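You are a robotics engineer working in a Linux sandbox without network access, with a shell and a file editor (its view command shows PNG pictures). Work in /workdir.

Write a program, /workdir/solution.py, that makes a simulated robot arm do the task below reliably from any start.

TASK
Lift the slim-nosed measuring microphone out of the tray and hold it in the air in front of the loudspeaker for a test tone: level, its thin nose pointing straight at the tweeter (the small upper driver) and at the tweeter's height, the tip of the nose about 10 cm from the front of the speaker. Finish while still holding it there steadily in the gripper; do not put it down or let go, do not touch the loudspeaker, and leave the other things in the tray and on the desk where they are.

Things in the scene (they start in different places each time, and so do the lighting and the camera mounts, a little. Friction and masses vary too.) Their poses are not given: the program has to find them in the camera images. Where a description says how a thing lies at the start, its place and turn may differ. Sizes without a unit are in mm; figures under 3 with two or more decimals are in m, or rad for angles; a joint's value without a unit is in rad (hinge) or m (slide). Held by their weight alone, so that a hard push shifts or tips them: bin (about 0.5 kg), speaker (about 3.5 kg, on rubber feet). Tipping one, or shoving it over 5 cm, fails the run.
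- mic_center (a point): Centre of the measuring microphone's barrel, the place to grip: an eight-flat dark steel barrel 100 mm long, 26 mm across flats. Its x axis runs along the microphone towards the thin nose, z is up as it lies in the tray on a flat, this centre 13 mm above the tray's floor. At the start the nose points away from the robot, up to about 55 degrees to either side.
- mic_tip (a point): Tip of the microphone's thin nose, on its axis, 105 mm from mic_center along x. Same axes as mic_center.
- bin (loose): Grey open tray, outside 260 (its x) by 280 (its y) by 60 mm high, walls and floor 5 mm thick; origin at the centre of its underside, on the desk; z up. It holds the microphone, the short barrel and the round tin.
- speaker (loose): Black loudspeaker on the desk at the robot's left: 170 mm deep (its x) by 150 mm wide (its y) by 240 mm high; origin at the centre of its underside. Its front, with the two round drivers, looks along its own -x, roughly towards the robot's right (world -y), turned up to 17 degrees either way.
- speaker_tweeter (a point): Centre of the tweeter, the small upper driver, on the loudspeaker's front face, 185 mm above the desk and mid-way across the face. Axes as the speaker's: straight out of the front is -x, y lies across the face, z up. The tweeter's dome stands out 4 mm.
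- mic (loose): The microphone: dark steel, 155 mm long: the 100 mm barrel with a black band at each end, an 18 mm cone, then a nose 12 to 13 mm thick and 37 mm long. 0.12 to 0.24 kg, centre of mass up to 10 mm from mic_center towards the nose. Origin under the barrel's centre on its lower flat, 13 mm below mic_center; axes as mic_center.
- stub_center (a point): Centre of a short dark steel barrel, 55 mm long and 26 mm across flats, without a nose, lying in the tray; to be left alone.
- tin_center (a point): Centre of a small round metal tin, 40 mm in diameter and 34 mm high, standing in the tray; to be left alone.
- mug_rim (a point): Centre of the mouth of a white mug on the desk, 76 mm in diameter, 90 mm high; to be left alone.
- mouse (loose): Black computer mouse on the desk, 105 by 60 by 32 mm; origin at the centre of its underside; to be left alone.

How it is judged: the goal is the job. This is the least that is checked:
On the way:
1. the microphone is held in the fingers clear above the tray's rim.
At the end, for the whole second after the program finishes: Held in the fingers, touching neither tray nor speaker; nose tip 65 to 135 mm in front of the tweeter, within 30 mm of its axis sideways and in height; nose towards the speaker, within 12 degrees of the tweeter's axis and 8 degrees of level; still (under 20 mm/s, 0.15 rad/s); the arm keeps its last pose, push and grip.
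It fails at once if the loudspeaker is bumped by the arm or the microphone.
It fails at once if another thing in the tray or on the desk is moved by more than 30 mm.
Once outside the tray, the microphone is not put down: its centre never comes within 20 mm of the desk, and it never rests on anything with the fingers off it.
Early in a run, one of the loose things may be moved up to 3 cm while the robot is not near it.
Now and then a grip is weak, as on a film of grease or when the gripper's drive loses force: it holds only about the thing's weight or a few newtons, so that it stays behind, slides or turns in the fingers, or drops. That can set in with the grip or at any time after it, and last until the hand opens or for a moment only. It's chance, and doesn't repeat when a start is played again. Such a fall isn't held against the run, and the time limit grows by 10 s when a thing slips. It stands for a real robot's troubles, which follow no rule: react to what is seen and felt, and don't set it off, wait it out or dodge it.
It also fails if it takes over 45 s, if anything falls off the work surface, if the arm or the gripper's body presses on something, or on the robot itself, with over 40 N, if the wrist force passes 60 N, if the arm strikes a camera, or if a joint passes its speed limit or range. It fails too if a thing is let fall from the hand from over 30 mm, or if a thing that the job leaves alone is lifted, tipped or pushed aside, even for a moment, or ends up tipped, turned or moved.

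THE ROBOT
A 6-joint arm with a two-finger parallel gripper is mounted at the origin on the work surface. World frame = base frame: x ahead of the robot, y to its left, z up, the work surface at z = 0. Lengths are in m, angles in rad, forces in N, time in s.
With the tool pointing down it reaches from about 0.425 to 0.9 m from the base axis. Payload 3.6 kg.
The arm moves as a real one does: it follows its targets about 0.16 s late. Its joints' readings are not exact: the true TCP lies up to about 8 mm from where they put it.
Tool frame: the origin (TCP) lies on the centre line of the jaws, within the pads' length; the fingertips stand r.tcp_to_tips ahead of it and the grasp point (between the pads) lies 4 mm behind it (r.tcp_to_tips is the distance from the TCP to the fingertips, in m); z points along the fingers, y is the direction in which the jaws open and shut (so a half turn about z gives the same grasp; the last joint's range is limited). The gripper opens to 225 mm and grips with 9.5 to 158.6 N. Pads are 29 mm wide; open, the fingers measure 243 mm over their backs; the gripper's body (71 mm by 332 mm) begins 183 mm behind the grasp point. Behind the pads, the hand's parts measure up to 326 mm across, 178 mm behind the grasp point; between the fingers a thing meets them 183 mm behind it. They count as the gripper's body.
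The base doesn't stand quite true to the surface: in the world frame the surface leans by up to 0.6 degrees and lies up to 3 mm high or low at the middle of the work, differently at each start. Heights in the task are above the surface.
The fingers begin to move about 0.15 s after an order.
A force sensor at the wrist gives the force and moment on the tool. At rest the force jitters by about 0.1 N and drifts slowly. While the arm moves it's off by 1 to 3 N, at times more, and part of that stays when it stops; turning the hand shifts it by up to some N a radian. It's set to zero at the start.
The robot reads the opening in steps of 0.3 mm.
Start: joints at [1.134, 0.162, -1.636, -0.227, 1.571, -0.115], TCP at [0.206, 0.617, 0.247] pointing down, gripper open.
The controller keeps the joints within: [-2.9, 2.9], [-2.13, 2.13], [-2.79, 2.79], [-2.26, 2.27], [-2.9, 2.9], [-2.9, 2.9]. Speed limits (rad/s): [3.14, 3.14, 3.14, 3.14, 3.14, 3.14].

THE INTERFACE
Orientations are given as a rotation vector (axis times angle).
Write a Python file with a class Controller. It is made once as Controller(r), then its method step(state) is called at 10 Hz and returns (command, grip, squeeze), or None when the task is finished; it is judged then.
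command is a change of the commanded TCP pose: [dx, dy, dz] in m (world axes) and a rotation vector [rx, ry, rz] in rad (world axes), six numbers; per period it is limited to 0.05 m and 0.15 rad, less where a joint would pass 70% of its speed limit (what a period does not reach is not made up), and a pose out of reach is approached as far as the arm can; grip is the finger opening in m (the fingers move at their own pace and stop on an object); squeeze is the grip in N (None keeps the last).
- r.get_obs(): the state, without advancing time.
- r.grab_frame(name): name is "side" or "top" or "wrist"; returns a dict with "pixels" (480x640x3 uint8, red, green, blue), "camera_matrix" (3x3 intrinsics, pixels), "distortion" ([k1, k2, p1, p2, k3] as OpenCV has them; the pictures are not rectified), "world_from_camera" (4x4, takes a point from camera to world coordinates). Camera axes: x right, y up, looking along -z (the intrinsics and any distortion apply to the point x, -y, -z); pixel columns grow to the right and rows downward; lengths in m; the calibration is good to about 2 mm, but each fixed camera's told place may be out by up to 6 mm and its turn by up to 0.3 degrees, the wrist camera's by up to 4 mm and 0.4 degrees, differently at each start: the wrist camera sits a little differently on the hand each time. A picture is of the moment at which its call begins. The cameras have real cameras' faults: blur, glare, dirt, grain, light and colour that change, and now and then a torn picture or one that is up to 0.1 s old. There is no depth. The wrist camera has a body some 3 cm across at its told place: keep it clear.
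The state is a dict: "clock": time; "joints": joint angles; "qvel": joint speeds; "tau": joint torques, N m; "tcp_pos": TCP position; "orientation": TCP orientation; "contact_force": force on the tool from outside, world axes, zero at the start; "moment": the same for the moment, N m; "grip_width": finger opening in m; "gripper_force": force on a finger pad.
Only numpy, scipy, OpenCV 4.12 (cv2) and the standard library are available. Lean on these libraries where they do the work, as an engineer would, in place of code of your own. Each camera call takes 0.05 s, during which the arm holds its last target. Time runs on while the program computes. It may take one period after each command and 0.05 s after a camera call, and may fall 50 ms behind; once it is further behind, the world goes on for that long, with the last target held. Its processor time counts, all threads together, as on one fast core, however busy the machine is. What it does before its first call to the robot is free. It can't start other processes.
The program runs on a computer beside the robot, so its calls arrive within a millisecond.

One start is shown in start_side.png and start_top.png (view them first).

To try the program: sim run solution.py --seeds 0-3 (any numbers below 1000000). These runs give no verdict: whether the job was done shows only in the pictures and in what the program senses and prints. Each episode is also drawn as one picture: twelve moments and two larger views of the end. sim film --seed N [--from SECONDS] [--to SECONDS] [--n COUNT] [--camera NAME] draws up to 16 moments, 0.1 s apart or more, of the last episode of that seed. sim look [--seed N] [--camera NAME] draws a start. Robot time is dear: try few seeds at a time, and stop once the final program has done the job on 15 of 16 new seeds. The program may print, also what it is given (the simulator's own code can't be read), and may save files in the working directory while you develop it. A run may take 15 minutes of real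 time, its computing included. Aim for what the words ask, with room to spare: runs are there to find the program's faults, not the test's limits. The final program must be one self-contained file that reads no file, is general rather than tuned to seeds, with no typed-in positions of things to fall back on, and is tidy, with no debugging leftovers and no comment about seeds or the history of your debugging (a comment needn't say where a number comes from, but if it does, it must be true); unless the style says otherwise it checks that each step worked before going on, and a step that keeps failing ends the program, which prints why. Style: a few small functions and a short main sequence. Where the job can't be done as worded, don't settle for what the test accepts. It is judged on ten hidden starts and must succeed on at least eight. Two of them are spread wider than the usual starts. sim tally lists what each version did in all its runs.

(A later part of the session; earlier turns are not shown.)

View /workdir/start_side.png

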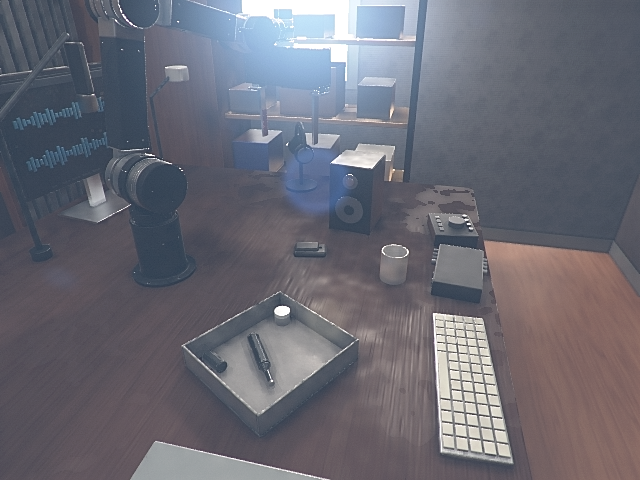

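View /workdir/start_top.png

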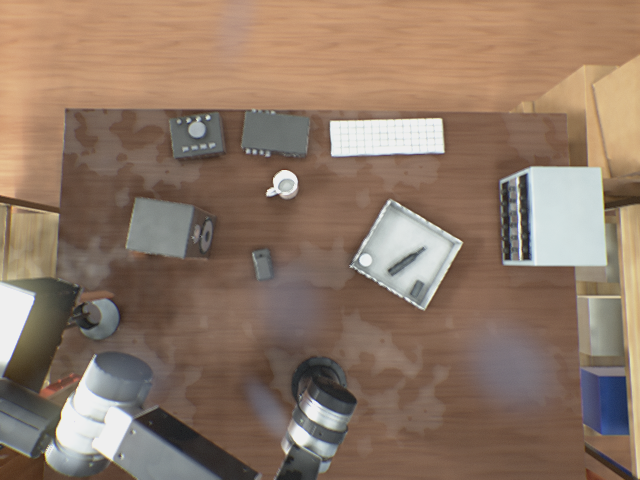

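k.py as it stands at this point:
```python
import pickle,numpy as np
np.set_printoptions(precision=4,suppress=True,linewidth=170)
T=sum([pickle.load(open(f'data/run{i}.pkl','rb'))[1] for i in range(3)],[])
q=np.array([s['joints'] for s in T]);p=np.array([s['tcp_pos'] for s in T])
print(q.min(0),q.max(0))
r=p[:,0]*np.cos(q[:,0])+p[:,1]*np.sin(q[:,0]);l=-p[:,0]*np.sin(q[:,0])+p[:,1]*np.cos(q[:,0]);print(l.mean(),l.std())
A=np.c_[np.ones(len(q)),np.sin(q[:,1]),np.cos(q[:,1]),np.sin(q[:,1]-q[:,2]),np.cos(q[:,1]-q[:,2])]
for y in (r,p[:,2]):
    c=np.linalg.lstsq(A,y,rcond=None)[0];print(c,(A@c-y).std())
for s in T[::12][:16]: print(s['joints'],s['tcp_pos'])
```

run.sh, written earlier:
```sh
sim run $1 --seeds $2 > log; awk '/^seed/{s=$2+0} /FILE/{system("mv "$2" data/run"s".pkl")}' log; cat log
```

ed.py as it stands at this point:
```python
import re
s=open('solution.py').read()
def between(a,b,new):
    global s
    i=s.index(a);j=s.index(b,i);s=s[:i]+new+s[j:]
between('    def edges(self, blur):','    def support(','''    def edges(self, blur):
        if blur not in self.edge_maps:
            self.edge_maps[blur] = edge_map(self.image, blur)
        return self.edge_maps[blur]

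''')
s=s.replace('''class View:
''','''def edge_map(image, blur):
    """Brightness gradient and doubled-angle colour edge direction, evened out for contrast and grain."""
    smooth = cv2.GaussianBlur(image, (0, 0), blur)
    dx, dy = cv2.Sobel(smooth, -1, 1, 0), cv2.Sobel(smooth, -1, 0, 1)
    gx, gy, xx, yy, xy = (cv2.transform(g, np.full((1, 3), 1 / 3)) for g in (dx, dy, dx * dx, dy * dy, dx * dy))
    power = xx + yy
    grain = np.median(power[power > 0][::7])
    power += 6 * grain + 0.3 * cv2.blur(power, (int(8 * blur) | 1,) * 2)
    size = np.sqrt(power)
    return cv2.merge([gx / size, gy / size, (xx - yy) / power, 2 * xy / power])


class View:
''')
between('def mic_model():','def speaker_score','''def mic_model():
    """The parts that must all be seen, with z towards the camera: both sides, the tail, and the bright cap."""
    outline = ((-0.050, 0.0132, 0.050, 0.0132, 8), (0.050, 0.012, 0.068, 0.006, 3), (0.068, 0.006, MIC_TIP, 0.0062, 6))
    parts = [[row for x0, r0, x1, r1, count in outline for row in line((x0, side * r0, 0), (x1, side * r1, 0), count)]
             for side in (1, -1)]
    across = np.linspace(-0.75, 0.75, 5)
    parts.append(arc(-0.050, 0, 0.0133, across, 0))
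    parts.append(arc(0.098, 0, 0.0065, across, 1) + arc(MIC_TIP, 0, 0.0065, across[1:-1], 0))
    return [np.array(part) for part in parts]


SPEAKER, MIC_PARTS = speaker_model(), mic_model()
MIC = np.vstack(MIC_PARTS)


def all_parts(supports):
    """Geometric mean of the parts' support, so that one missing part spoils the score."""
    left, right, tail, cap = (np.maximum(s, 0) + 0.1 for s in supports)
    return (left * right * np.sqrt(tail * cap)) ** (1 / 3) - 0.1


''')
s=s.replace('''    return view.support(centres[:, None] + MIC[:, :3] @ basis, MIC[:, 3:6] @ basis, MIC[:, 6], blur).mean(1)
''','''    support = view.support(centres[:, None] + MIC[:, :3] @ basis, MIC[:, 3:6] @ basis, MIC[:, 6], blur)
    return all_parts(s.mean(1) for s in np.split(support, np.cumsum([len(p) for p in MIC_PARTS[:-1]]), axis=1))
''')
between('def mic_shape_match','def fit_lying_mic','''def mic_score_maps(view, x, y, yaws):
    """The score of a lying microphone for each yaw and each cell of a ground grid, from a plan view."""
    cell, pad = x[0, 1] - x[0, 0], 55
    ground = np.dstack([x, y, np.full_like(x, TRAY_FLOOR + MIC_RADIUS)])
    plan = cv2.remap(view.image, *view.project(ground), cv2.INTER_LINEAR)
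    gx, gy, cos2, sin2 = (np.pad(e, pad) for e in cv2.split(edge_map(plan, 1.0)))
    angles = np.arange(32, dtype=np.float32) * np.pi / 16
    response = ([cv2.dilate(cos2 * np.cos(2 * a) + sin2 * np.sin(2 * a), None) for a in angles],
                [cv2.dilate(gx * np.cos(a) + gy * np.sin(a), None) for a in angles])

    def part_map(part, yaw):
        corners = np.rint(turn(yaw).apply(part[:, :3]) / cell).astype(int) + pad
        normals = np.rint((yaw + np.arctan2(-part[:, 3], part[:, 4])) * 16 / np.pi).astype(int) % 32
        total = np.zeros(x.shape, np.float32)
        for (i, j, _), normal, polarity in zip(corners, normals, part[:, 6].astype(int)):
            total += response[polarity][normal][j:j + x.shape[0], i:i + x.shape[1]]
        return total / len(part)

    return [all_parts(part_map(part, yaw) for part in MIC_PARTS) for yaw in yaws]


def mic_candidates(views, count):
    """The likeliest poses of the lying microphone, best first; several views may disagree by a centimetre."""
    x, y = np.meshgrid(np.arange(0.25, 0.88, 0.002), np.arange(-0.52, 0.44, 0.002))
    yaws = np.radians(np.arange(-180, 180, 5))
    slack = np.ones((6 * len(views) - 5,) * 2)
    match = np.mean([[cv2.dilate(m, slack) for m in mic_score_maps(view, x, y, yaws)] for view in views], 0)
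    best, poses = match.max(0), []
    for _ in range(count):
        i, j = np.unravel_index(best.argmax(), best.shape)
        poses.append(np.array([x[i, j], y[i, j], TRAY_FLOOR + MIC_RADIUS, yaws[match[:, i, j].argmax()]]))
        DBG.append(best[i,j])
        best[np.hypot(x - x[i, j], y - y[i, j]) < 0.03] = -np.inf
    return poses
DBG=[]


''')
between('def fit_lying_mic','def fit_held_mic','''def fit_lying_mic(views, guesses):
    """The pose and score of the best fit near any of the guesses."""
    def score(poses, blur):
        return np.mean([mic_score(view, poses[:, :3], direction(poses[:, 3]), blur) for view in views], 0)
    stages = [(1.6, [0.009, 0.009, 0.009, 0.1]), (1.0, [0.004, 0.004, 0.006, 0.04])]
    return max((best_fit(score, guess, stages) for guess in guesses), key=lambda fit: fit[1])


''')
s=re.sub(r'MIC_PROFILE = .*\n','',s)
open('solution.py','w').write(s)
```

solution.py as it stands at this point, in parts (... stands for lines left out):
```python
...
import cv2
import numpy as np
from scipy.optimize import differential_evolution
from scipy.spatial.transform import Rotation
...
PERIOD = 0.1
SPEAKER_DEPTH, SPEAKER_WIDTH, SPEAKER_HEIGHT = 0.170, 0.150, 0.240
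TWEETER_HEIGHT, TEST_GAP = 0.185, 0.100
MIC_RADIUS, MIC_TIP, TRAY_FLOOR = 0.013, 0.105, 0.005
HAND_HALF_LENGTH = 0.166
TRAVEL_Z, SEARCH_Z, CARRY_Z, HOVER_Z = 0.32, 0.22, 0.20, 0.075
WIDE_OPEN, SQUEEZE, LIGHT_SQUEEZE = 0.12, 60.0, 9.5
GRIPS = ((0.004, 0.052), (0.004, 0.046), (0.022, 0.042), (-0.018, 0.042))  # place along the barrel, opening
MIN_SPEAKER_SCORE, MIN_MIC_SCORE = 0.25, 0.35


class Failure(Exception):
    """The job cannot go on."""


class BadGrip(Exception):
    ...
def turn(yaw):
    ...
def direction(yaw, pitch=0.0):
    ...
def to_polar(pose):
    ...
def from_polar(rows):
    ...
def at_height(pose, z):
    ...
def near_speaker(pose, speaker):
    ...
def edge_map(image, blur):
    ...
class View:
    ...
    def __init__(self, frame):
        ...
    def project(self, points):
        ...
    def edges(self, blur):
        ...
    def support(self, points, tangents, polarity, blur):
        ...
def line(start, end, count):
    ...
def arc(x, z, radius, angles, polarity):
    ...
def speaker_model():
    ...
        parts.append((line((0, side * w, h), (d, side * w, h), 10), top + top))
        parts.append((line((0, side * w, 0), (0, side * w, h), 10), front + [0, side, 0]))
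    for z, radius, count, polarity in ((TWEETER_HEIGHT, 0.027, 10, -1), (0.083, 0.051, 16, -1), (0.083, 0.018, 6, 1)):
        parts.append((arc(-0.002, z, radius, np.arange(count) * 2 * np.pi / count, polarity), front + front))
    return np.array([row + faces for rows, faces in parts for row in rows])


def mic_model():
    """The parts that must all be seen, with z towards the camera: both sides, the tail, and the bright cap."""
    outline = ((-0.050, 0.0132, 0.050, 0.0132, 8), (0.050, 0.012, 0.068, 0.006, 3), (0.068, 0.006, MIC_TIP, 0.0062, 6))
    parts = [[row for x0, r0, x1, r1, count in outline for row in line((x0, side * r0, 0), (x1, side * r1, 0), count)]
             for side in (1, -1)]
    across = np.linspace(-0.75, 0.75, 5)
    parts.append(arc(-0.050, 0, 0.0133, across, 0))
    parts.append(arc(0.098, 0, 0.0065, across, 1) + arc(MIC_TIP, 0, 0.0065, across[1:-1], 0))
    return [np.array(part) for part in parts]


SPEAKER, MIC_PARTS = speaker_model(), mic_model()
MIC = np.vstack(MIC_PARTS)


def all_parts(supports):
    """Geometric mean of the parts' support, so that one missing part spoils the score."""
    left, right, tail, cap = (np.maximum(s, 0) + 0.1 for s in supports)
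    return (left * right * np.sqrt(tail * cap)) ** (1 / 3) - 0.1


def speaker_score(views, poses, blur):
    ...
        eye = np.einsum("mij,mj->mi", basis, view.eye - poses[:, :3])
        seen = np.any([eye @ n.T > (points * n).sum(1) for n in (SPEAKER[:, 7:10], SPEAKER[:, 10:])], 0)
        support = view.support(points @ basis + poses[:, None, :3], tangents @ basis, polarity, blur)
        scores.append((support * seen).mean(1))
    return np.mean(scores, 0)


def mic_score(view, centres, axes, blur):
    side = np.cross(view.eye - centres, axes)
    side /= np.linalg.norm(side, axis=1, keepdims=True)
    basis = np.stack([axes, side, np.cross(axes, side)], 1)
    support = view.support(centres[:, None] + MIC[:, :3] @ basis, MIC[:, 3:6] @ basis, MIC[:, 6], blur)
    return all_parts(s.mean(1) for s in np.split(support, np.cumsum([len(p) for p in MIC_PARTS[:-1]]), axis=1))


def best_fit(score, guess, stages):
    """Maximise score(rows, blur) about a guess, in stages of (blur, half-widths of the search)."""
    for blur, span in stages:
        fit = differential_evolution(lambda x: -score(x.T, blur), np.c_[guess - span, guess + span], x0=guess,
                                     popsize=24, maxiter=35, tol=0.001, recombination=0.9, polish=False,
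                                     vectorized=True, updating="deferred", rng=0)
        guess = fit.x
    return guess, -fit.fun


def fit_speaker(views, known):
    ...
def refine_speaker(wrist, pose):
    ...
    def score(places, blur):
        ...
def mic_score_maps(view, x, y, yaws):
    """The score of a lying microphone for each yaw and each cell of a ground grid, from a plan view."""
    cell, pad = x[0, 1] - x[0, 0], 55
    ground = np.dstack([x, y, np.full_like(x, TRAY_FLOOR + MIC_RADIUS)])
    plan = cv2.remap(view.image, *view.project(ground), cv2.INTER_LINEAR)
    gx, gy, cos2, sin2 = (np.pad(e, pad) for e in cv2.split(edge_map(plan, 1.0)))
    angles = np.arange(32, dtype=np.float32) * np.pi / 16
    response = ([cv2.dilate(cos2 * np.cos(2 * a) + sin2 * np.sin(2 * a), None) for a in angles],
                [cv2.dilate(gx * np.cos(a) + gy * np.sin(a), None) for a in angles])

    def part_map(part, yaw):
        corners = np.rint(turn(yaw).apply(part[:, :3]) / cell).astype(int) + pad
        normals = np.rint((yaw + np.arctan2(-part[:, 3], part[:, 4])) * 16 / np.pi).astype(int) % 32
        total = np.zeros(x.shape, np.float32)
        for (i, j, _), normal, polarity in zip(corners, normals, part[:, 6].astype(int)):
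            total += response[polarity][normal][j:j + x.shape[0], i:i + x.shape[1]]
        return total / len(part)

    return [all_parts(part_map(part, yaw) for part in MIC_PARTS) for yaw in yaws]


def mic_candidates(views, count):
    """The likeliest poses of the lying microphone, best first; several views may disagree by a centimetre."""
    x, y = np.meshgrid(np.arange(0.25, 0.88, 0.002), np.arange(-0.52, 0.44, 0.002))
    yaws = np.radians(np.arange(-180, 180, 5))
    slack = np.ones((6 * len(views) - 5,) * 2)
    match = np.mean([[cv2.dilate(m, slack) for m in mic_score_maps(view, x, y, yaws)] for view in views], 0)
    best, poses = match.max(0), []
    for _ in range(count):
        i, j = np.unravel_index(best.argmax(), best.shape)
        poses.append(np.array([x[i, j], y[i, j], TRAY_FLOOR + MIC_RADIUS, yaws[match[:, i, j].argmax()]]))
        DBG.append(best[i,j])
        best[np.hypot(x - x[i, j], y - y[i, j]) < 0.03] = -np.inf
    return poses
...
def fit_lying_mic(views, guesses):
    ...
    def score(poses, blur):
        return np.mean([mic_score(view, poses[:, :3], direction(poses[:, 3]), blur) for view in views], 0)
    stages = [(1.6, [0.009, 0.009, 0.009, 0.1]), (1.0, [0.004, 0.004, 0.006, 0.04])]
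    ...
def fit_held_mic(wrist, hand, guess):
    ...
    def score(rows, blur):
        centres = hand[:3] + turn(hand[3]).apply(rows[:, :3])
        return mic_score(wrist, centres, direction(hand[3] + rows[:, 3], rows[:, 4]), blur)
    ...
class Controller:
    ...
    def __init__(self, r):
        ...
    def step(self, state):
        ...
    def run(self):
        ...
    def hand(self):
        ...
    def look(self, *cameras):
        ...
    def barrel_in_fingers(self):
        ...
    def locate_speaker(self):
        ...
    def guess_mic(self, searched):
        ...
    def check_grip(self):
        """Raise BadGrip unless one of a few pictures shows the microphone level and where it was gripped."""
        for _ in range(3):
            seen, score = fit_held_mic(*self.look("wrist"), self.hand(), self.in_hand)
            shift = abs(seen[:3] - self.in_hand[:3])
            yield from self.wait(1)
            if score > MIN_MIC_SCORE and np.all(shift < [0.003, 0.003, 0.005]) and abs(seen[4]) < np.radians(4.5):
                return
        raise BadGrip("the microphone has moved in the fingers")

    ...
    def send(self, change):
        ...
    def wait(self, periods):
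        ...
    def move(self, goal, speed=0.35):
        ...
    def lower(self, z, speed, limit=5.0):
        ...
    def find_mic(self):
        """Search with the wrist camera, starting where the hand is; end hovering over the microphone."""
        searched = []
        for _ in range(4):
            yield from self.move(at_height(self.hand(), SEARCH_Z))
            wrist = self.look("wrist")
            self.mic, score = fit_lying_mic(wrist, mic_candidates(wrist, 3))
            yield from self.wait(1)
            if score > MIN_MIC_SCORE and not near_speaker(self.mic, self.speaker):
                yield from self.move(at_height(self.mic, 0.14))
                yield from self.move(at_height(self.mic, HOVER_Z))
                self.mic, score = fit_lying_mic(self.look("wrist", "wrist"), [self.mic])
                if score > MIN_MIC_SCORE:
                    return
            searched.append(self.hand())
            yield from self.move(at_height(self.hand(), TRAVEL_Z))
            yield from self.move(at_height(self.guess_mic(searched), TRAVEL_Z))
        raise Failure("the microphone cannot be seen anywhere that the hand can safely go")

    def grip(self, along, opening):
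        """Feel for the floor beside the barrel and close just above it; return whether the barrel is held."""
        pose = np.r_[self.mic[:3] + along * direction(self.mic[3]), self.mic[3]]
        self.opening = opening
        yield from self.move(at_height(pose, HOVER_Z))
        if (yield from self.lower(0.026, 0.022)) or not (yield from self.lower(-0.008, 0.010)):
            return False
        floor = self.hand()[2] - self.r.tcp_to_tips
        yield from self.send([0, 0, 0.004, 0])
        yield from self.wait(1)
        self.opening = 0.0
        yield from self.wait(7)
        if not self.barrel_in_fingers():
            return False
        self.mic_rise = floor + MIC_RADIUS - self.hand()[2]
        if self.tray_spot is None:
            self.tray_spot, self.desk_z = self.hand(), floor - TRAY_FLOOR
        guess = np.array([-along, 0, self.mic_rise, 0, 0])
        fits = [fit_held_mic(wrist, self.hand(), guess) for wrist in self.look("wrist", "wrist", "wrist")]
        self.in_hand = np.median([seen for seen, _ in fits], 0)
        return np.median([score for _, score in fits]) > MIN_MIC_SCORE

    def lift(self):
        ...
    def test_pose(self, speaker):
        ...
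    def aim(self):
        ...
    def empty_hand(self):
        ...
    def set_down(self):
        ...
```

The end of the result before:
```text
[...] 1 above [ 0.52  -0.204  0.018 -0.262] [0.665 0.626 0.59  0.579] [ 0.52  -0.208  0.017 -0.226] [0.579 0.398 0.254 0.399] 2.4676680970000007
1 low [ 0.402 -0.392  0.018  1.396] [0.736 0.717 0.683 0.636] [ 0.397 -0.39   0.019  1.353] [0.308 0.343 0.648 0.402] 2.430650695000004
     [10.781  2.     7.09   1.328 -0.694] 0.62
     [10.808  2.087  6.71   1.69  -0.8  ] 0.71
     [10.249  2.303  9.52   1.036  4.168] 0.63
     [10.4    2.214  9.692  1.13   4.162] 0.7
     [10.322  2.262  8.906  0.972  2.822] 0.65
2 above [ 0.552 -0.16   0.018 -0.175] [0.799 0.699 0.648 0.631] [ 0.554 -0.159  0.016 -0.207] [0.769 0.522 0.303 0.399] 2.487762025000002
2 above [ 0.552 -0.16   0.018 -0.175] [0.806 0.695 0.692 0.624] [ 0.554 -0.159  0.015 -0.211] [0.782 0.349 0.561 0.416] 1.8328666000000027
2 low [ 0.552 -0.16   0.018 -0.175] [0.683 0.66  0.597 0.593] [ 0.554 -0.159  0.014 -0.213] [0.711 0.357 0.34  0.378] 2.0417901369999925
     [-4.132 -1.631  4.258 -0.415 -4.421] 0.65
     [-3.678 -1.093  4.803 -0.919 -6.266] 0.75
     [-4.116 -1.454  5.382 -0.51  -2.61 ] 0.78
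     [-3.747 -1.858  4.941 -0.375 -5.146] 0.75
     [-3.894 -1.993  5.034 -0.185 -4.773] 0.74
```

```bash
cd /workdir; cat > ed.py <<'E'
s=open('solution.py').read()
def between(a,b,new):
    global s
    i=s.index(a);j=s.index(b,i);s=s[:i]+new+s[j:]
between('def mic_model():','def all_parts','''def mic_model():
    """Edges with z towards the camera, by part: both sides, the tail, the bright cap, and the cone's two ends."""
    outline = ((-0.050, 0.0132, 0.050, 0.0132, 10), (0.050, 0.012, 0.068, 0.006, 5), (0.068, 0.006, 0.098, 0.006, 6))
    parts = [[row for x0, r0, x1, r1, count in outline for row in line((x0, side * r0, 0), (x1, side * r1, 0), count)]
             for side in (1, -1)]
    across = np.linspace(-0.75, 0.75, 6)
    parts.append(arc(-0.050, 0, 0.0133, np.linspace(-0.75, 0.75, 10), 0))
    parts.append(arc(0.098, 0, 0.0065, across, 1) + arc(MIC_TIP, 0, 0.0065, across[1:-1], 0))
    parts.append(arc(0.050, 0, 0.0133, across, 0) + arc(0.068, 0, 0.006, across[1:-1], 0))
    return [np.array(part) for part in parts]


SPEAKER, MIC_PARTS = speaker_model(), mic_model()
MIC = np.vstack(MIC_PARTS)


''')
s=s.replace('def mic_score(view','def mic_support(view')
between('    support = view.support(centres','def best_fit','''    return view.support(centres[:, None] + MIC[:, :3] @ basis, MIC[:, 3:6] @ basis, MIC[:, 6], blur)


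''')
s=s.replace("for part in MIC_PARTS) for yaw","for part in MIC_PARTS[:4]) for yaw")
s=s.replace('''        return np.mean([mic_score(view, poses[:, :3], direction(poses[:, 3]), blur) for view in views], 0)
''','''        support = np.mean([mic_support(view, poses[:, :3], direction(poses[:, 3]), blur) for view in views], 0)
        parts = np.split(support, np.cumsum([len(part) for part in MIC_PARTS]), axis=1)
        return all_parts(part.mean(1) for part in parts[:4])
''')
s=s.replace("return mic_score(wrist, centres, direction(hand[3] + rows[:, 3], rows[:, 4]), blur)","return mic_support(wrist, centres, direction(hand[3] + rows[:, 3], rows[:, 4]), blur).mean(1)")
s=s.replace("mic_candidates(wrist, 3)","mic_candidates(wrist, 6)")
s=s.replace("MIN_SPEAKER_SCORE, MIN_MIC_SCORE = 0.25, 0.35","MIN_SPEAKER_SCORE, MIN_MIC_SCORE, MIN_HELD_SCORE = 0.25, 0.45, 0.35")
s=s.replace("score > MIN_MIC_SCORE and np.all","score > MIN_HELD_SCORE and np.all").replace("in fits]) > MIN_MIC_SCORE","in fits]) > MIN_HELD_SCORE")
s=s.replace("        DBG.append(best[i,j])\n","").replace("DBG=[]\n","")
open('solution.py','w').write(s)
E
python3 ed.py; cat solution.py harness.txt > dev.py; sh run.sh dev.py 3-6
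```

```text
seed 3: stopped at 45.00 s: out of time (45.0 s, 2.69 s of it while the program computed)
  peaks (forces smoothed over 0.04 s; joint_speed as a share of its limit): {'wrist_N': 29.13, 'joint_speed': 0.31}
  printed:
    0.0 fit_speaker (array([ 0.5172,  0.389 , -0.009 ,  1.4563]), np.float64(0.7082115044707761)) cpu 1.02
    0.4 mic_candidates [ 0.504  -0.154   0.018  -0.4363] cpu 1.74
    6.7 mic_candidates [ 0.506  -0.132   0.018  -0.4363] cpu 0.93
    6.7 fit_lying_mic (array([ 0.5077, -0.1349,  0.0162, -0.4108]), np.float64(0.7908580314603445)) cpu 0.96
    9.4 fit_lying_mic (array([ 0.5075, -0.137 ,  0.0156, -0.4038]), np.float64(0.7659183987754965)) cpu 0.25
    15.3 fit_held_mic (array([-0.0029, -0.0003,  0.0069,  0.0033,  0.0029]), np.float64(0.6522440539879931)) cpu 0.40
    15.3 fit_held_mic (array([-0.0029, -0.0002,  0.0069,  0.0032,  0.0023]), np.float64(0.6489334810240608)) cpu 0.37
    15.3 fit_held_mic (array([-0.0029, -0.0002,  0.0071,  0.0023,  0.0038]), np.float64(0.6488092503471611)) cpu 0.36
    18.3 fit_held_mic (array([-0.003 ,  0.0004,  0.0178, -0.0048, -0.0934]), np.float64(0.6659084309099449)) cpu 0.28
    18.5 fit_held_mic (array([-0.003 ,  0.0005,  0.018 , -0.0059, -0.0907]), np.float64(0.6644619292993512)) cpu 0.29
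    18.7 fit_held_mic (array([-0.003 ,  0.0005,  0.0181, -0.0056, -0.0938]), np.float64(0.6666579597060465)) cpu 0.33
    18.9 s: the microphone has moved in the fingers; starting again
    27.2 mic_candidates [ 0.512  -0.122   0.018  -0.4363] cpu 1.11
    27.2 fit_lying_mic (array([ 0.5138, -0.1253,  0.0166, -0.4068]), np.float64(0.7904120631641562)) cpu 1.34
    30.1 fit_lying_mic (array([ 0.5142, -0.1272,  0.016 , -0.409 ]), np.float64(0.7748583210377773)) cpu 0.33
    35.9 fit_held_mic (array([-0.0029, -0.0003,  0.007 ,  0.0001, -0.0344]), np.float64(0.6400787556453401)) cpu 0.29
    35.9 fit_held_mic (array([-0.0028, -0.0003,  0.0072, -0.0005, -0.0314]), np.float64(0.639499810320558)) cpu 0.34
    35.9 fit_held_mic (array([-0.0028, -0.0003,  0.0072, -0.0014, -0.0309]), np.float64(0.6417073000274185)) cpu 0.33
    38.8 fit_held_mic (array([-0.0031,  0.0003,  0.0183, -0.0041, -0.0718]), np.float64(0.6602137316238239)) cpu 0.34
    38.9 fit_held_mic (array([-0.0031,  0.0003,  0.0183, -0.0029, -0.0715]), np.float64(0.6637255808422601)) cpu 0.36
    39.1 fit_held_mic (array([-0.0031,  0.0003,  0.0183, -0.0033, -0.0721]), np.float64(0.65954532012822)) cpu 0.39
    39.3 s: the microphone has moved in the fingers; starting again
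seed 4: ran (25.32 s, 1.43 s of it while the program computed)
  peaks (forces smoothed over 0.04 s; joint_speed as a share of its limit): {'wrist_N': 22.77, 'joint_speed': 0.27}
  printed:
    0.0 fit_speaker (array([0.5459, 0.3787, 0.0044, 1.6154]), np.float64(0.6878446176027257)) cpu 1.20
    0.5 mic_candidates [ 0.566  -0.22    0.018  -0.8727] cpu 2.02
    7.3 mic_candidates [ 0.574  -0.208   0.018  -0.8727] cpu 0.94
    7.3 fit_lying_mic (array([ 0.5771, -0.2091,  0.0227, -0.9035]), np.float64(0.714836552305225)) cpu 1.23
    9.8 fit_lying_mic (array([ 0.5772, -0.211 ,  0.0163, -0.8974]), np.float64(0.6680903252637046)) cpu 0.30
    15.1 fit_held_mic (array([-0.0024, -0.0008,  0.003 ,  0.007 , -0.0373]), np.float64(0.6112720400301946)) cpu 0.38
    15.1 fit_held_mic (array([-0.0026,  0.    ,  0.003 , -0.0025, -0.0207]), np.float64(0.599065775051713)) cpu 0.35
    15.1 fit_held_mic (array([-0.0026,  0.0001,  0.003 , -0.0015, -0.0186]), np.float64(0.5924353090684034)) cpu 0.35
    18.0 fit_held_mic (array([-0.002 , -0.0008,  0.0034,  0.0077,  0.0053]), np.float64(0.6527897059244828)) cpu 0.30
    18.2 fit_speaker (array([0.564 , 0.3704, 0.0006, 1.6176]), np.float64(0.4393809915419814)) cpu 0.44
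    22.3 fit_speaker (array([0.564 , 0.3704, 0.0006, 1.6176]), np.float64(0.6001288007771342)) cpu 0.32
    22.5 refine_speaker [0.5583 0.3758 0.0006 1.6176] cpu 0.08
    22.5 fit_held_mic (array([-0.0019, -0.0009,  0.003 ,  0.0032, -0.0308]), np.float64(0.6633338073346143)) cpu 0.32
    23.4 fit_speaker (array([0.564 , 0.3704, 0.0006, 1.6176]), np.float64(0.6050454089098483)) cpu 0.32
    23.6 refine_speaker [0.5585 0.375  0.0006 1.6176] cpu 0.06
    23.6 fit_held_mic (array([-0.0022, -0.0006,  0.0021,  0.0047, -0.0439]), np.float64(0.6531464477431856)) cpu 0.39
    Holding the microphone in front of the tweeter.
    END 23.875 [0.5678 0.1736 0.1805 1.6178] 0.00057619349426503 0.005029671853627829 0.025740000000000002 59.994549164548516
    FILE /workdir/data/tefade434.pkl
seed 5: ran (24.59 s, 1.69 s of it while the program computed)
  peaks (forces smoothed over 0.04 s; joint_speed as a share of its limit): {'wrist_N': 28.48, 'joint_speed': 0.25}
  printed:
    0.0 fit_speaker (array([0.4215, 0.3093, 0.0052, 1.2979]), np.float64(0.6537603415210969)) cpu 0.89
    0.3 mic_candidates [ 0.484  -0.084   0.018  -0.4363] cpu 2.62
    6.6 mic_candidates [ 0.492  -0.078   0.018  -0.4363] cpu 0.95
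    6.6 fit_lying_mic (array([ 0.4931, -0.0754,  0.014 , -0.4257]), np.float64(0.6914811272248272)) cpu 0.98
    9.2 fit_lying_mic (array([ 0.4932, -0.0768,  0.0141, -0.4141]), np.float64(0.7158433496300217)) cpu 0.25
    15.2 fit_held_mic (array([-0.0021, -0.0016, -0.0039, -0.0024,  0.0405]), np.float64(0.5531877957443688)) cpu 0.34
    15.2 fit_held_mic (array([-0.0021, -0.0015, -0.0035, -0.0048,  0.0358]), np.float64(0.5615895370667912)) cpu 0.28
    15.2 fit_held_mic (array([-0.0021, -0.0016, -0.0037, -0.004 ,  0.0439]), np.float64(0.5201787858553549)) cpu 0.37
    18.3 fit_held_mic (array([-0.0023, -0.0017, -0.0014,  0.0003,  0.0106]), np.float64(0.6813940127483673)) cpu 0.24
    18.5 fit_speaker (array([ 0.396 ,  0.3228, -0.0005,  1.3009]), np.float64(0.3960527197877858)) cpu 0.31
    21.6 fit_speaker (array([ 0.396 ,  0.3228, -0.0005,  1.3009]), np.float64(0.6288938894890723)) cpu 0.34
    21.8 refine_speaker [ 0.3885  0.3287 -0.0005  1.3009] cpu 0.09
    21.8 fit_held_mic (array([-0.0019, -0.0019, -0.0037, -0.0011,  0.0624]), np.float64(0.6022156708010394)) cpu 0.29
    22.7 fit_speaker (array([ 0.396 ,  0.3228, -0.0005,  1.3009]), np.float64(0.6306560897615319)) cpu 0.25
    22.9 refine_speaker [ 0.3893  0.3288 -0.0005  1.3009] cpu 0.07
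    22.9 fit_held_mic (array([-0.002 , -0.0019, -0.0039, -0.0022,  0.0584]), np.float64(0.6099101834568299)) cpu 0.30
    Holding the microphone in front of the tweeter.
    END 23.1417 [0.3328 0.1335 0.1762 1.301 ] -0.0036457682151005135 0.005169696634240564 0.025740000000000002 59.999408586882055
    FILE /workdir/data/tf88ffeb2.pkl
seed 6: stopped at 45.00 s: out of time (45.0 s, 2.43 s of it while the program computed)
  peaks (forces smoothed over 0.04 s; joint_speed as a share of its limit): {'wrist_N': 27.92, 'joint_speed': 0.3}
  printed:
    0.0 fit_speaker (array([0.4544, 0.3808, 0.0028, 1.5649]), np.float64(0.5135991494057189)) cpu 1.23
    0.4 mic_candidates [ 0.518  -0.074   0.018  -0.2618] cpu 2.02
    6.5 mic_candidates [ 0.778   0.152   0.018  -1.6581] cpu 0.81
    6.5 fit_lying_mic (array([ 0.5211, -0.0642,  0.0208, -0.2336]), np.float64(0.5182478013669374)) cpu 1.18
    9.1 fit_lying_mic (array([ 0.522 , -0.0662,  0.0219, -0.2302]), np.float64(0.5606670337574141)) cpu 0.33
    14.5 fit_held_mic (array([-0.0036, -0.0014,  0.0089,  0.0113, -0.0217]), np.float64(0.5305123268432604)) cpu 0.35
    14.5 fit_held_mic (array([-0.0036, -0.0014,  0.0088,  0.0106, -0.0252]), np.float64(0.5442886528584899)) cpu 0.34
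    14.5 fit_held_mic (array([-0.0035, -0.0014,  0.0086,  0.0112, -0.0333]), np.float64(0.5364963221881125)) cpu 0.33
    17.6 fit_held_mic (array([-0.0031, -0.0018,  0.0094,  0.0162, -0.0044]), np.float64(0.6313620173734509)) cpu 0.32
    17.7 fit_speaker (array([0.4762, 0.3781, 0.0039, 1.5637]), np.float64(0.41754846840722526)) cpu 0.36
    20.9 fit_speaker (array([0.4762, 0.3781, 0.0039, 1.5637]), np.float64(0.4735783301202544)) cpu 0.39
    21.2 refine_speaker [0.4715 0.3826 0.0039 1.5637] cpu 0.11
    21.2 fit_held_mic (array([-0.0034, -0.0017,  0.0125,  0.0126, -0.0643]), np.float64(0.6717267048338221)) cpu 0.21
    22.1 fit_speaker (array([0.4762, 0.3781, 0.0039, 1.5637]), np.float64(0.44107606093737056)) cpu 0.32
    22.3 refine_speaker [0.4717 0.3829 0.0039 1.5637] cpu 0.08
    22.3 fit_held_mic (array([-0.0033, -0.0016,  0.0173,  0.0127, -0.1077]), np.float64(0.6608356586140063)) cpu 0.23
    22.5 fit_held_mic (array([-0.0033, -0.0016,  0.0172,  0.0127, -0.112 ]), np.float64(0.66518534357763)) cpu 0.36
    22.8 fit_held_mic (array([-0.0033, -0.0016,  0.0173,  0.0122, -0.1025]), np.float64(0.6584091193637707)) cpu 0.28
    22.9 s: the microphone has moved in the fingers; starting again
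    34.9 mic_candidates [ 0.41    0.018   0.018  -0.3491] cpu 1.03
    34.9 fit_lying_mic (array([ 0.5233, -0.0648,  0.0213, -0.2111]), np.float64(0.5368902195995919)) cpu 0.96
    37.4 fit_lying_mic (array([ 0.5237, -0.0664,  0.0215, -0.211 ]), np.float64(0.553864182207951)) cpu 0.33
    42.8 fit_held_mic (array([-0.0033, -0.0013,  0.0091,  0.0112, -0.0296]), np.float64(0.5478623065217916)) cpu 0.22
    42.8 fit_held_mic (array([-0.0031, -0.0013,  0.009 ,  0.0113, -0.0256]), np.float64(0.5167630155532)) cpu 0.34
    42.8 fit_held_mic (array([-0.0031, -0.0013,  0.0094,  0.0098, -0.0241]), np.float64(0.5440448688394908)) cpu 0.30
seed 3 drawn, picture: /workdir/pics/film_25_3.png
seed 4 drawn, picture: /workdir/pics/film_25_4.png
seed 5 drawn, picture: /workdir/pics/film_25_5.png
seed 6 drawn, picture: /workdir/pics/film_25_6.png
4 run
```

```bash
cd /workdir; sim film --seed 3 --from 15.3 --to 18.6 --n 4 --camera wrist; sim film --seed 6 --from 20.8 --to 22.9 --n 4 --camera wrist
```

View /workdir/pics/film_25_5.png

```text
picture: /workdir/pics/part_0_3.png
picture: /workdir/pics/part_1_6.png
```

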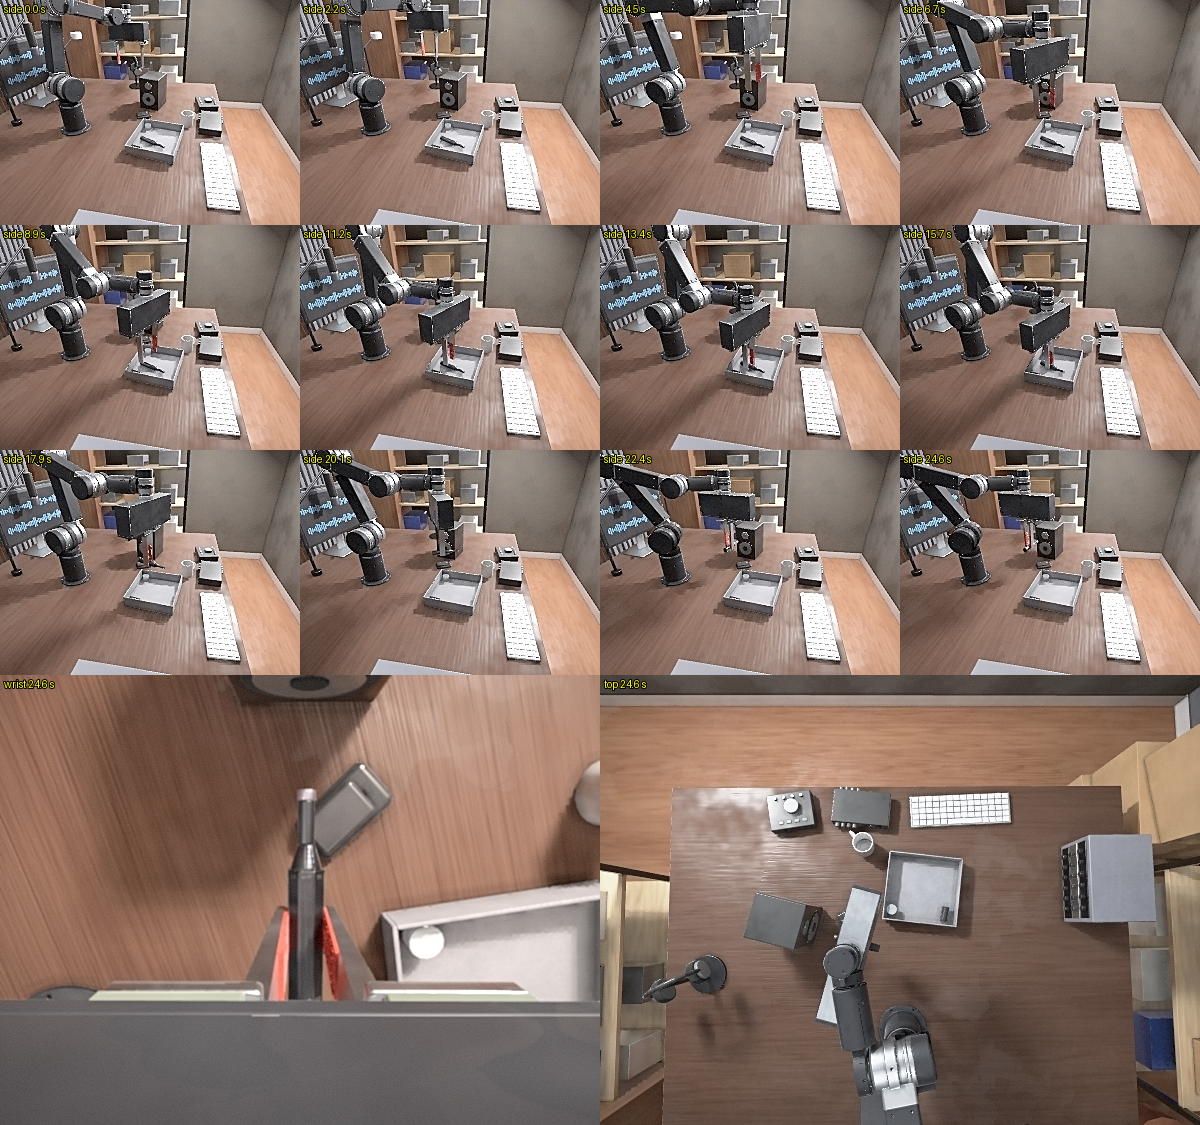

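View /workdir/pics/part_0_3.png

View /workdir/pics/part_1_6.png

```bash
cd /workdir; cat > k.py <<'E'
from solution import *
import pickle
np.set_printoptions(precision=4,suppress=True,linewidth=170)
for i in range(16):
    d=pickle.load(open(f'data/start{i}.pkl','rb'));v=View(d['wrist']);s=d['st'];R=Rotation.from_rotvec(s['orientation'])
    print(i,R.inv().apply(v.eye-s['tcp_pos']),R.inv().apply(v.axes[:,2]))
cv2.imwrite('pics/z.png',np.vstack([np.hstack([cv2.resize(pickle.load(open(f'data/start{i*4+j}.pkl','rb'))['wrist']['pixels'][...,::-1],(320,240)) for j in range(4)]) for i in range(4)]))
E
python3 k.py
```

View /workdir/pics/z.png

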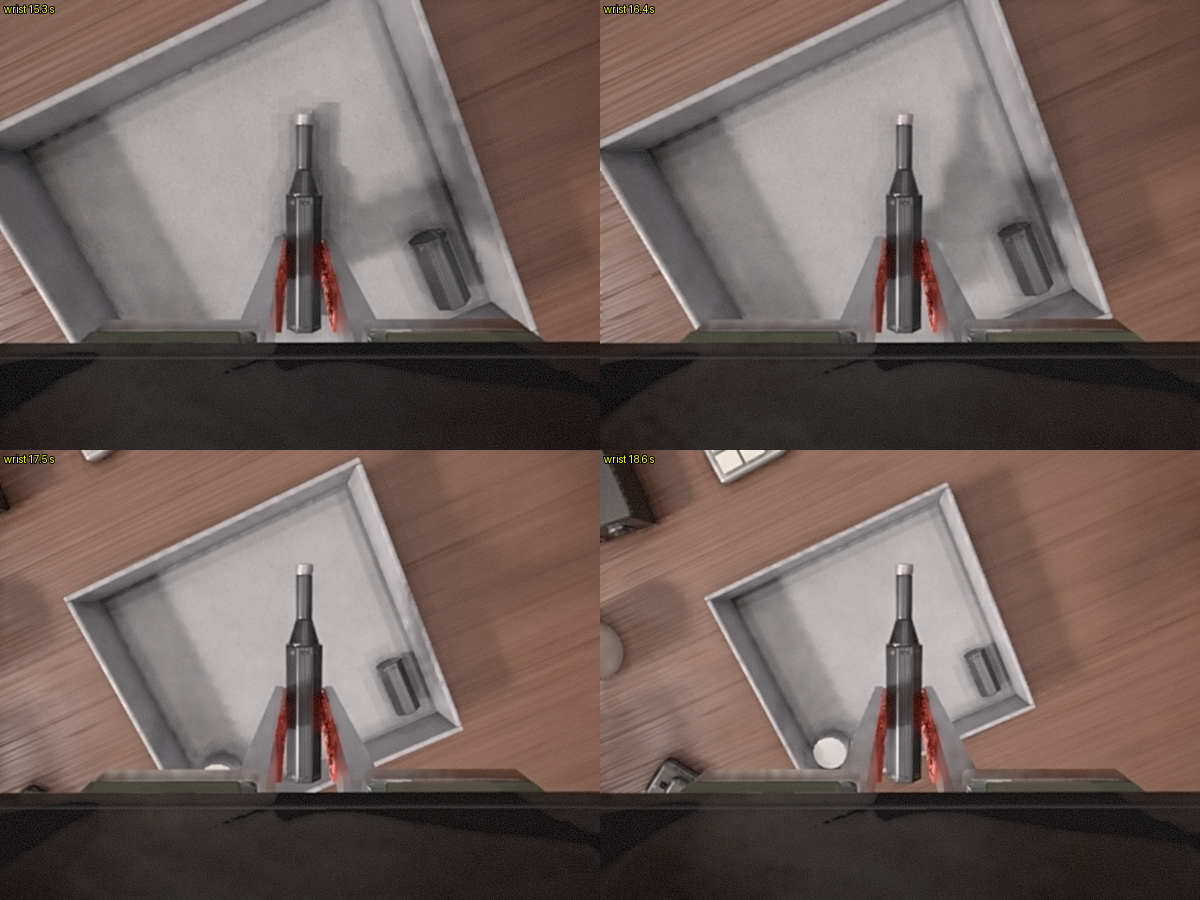

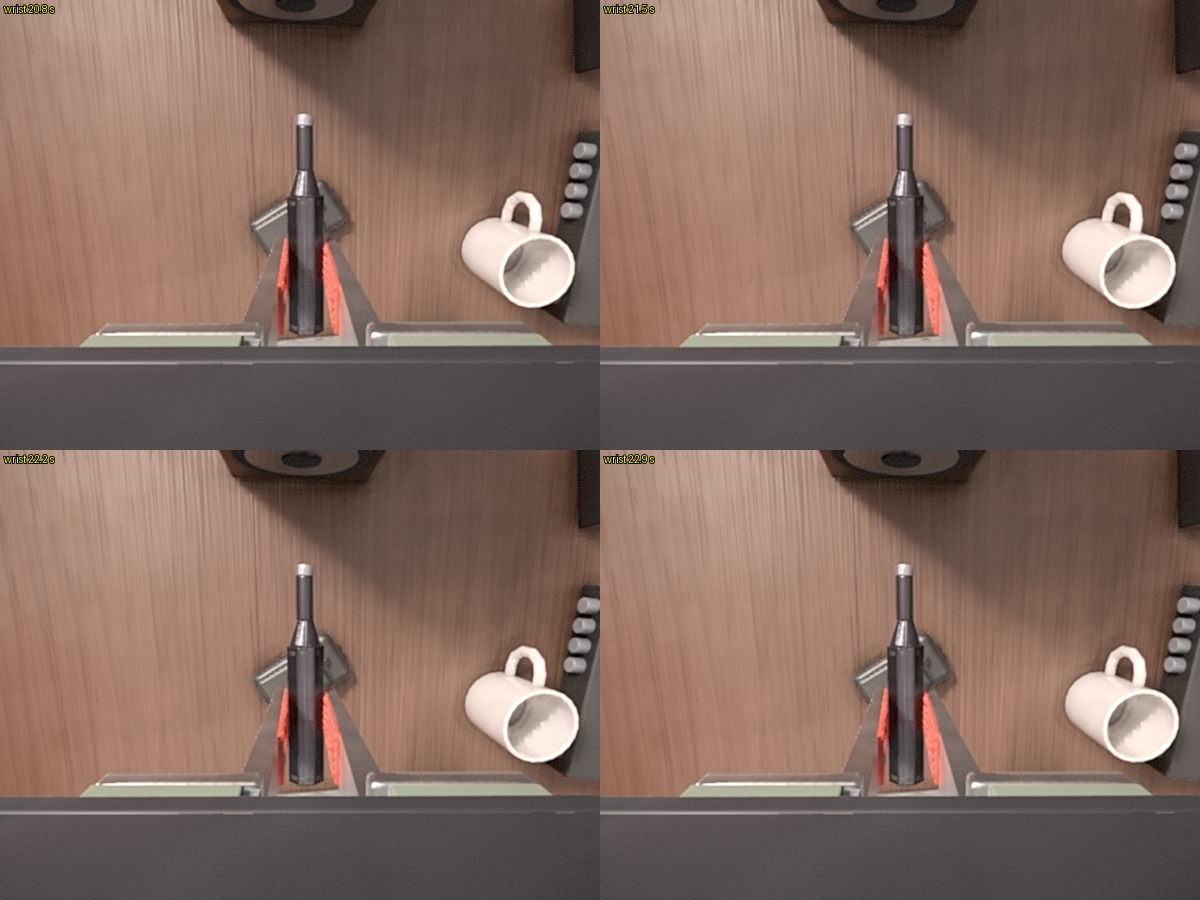

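```text
0 [ 0.0824 -0.0028 -0.2875] [-0.1994  0.0006  0.9799]
1 [ 0.0824 -0.0028 -0.2875] [-0.1994  0.0006  0.9799]
2 [ 0.0824 -0.0028 -0.2875] [-0.1994  0.0006  0.9799]
3 [ 0.0824 -0.0028 -0.2875] [-0.1994  0.0006  0.9799]
4 [ 0.0824 -0.0028 -0.2875] [-0.1994  0.0006  0.9799]
5 [ 0.0824 -0.0028 -0.2875] [-0.1994  0.0006  0.9799]
6 [ 0.0824 -0.0028 -0.2875] [-0.1994  0.0006  0.9799]
7 [ 0.0824 -0.0028 -0.2875] [-0.1994  0.0006  0.9799]
8 [ 0.0824 -0.0028 -0.2876] [-0.1994  0.0006  0.9799]
9 [ 0.0824 -0.0028 -0.2875] [-0.1994  0.0006  0.9799]
10 [ 0.0824 -0.0028 -0.2876] [-0.1994  0.0006  0.9799]
11 [ 0.0824 -0.0028 -0.2875] [-0.1994  0.0006  0.9799]
12 [ 0.0824 -0.0028 -0.2875] [-0.1994  0.0006  0.9799]
13 [ 0.0824 -0.0028 -0.2875] [-0.1994  0.0006  0.9799]
14 [ 0.0824 -0.0028 -0.2876] [-0.1994  0.0006  0.9799]
15 [ 0.0824 -0.0028 -0.2875] [-0.1994  0.0006  0.9799]
```

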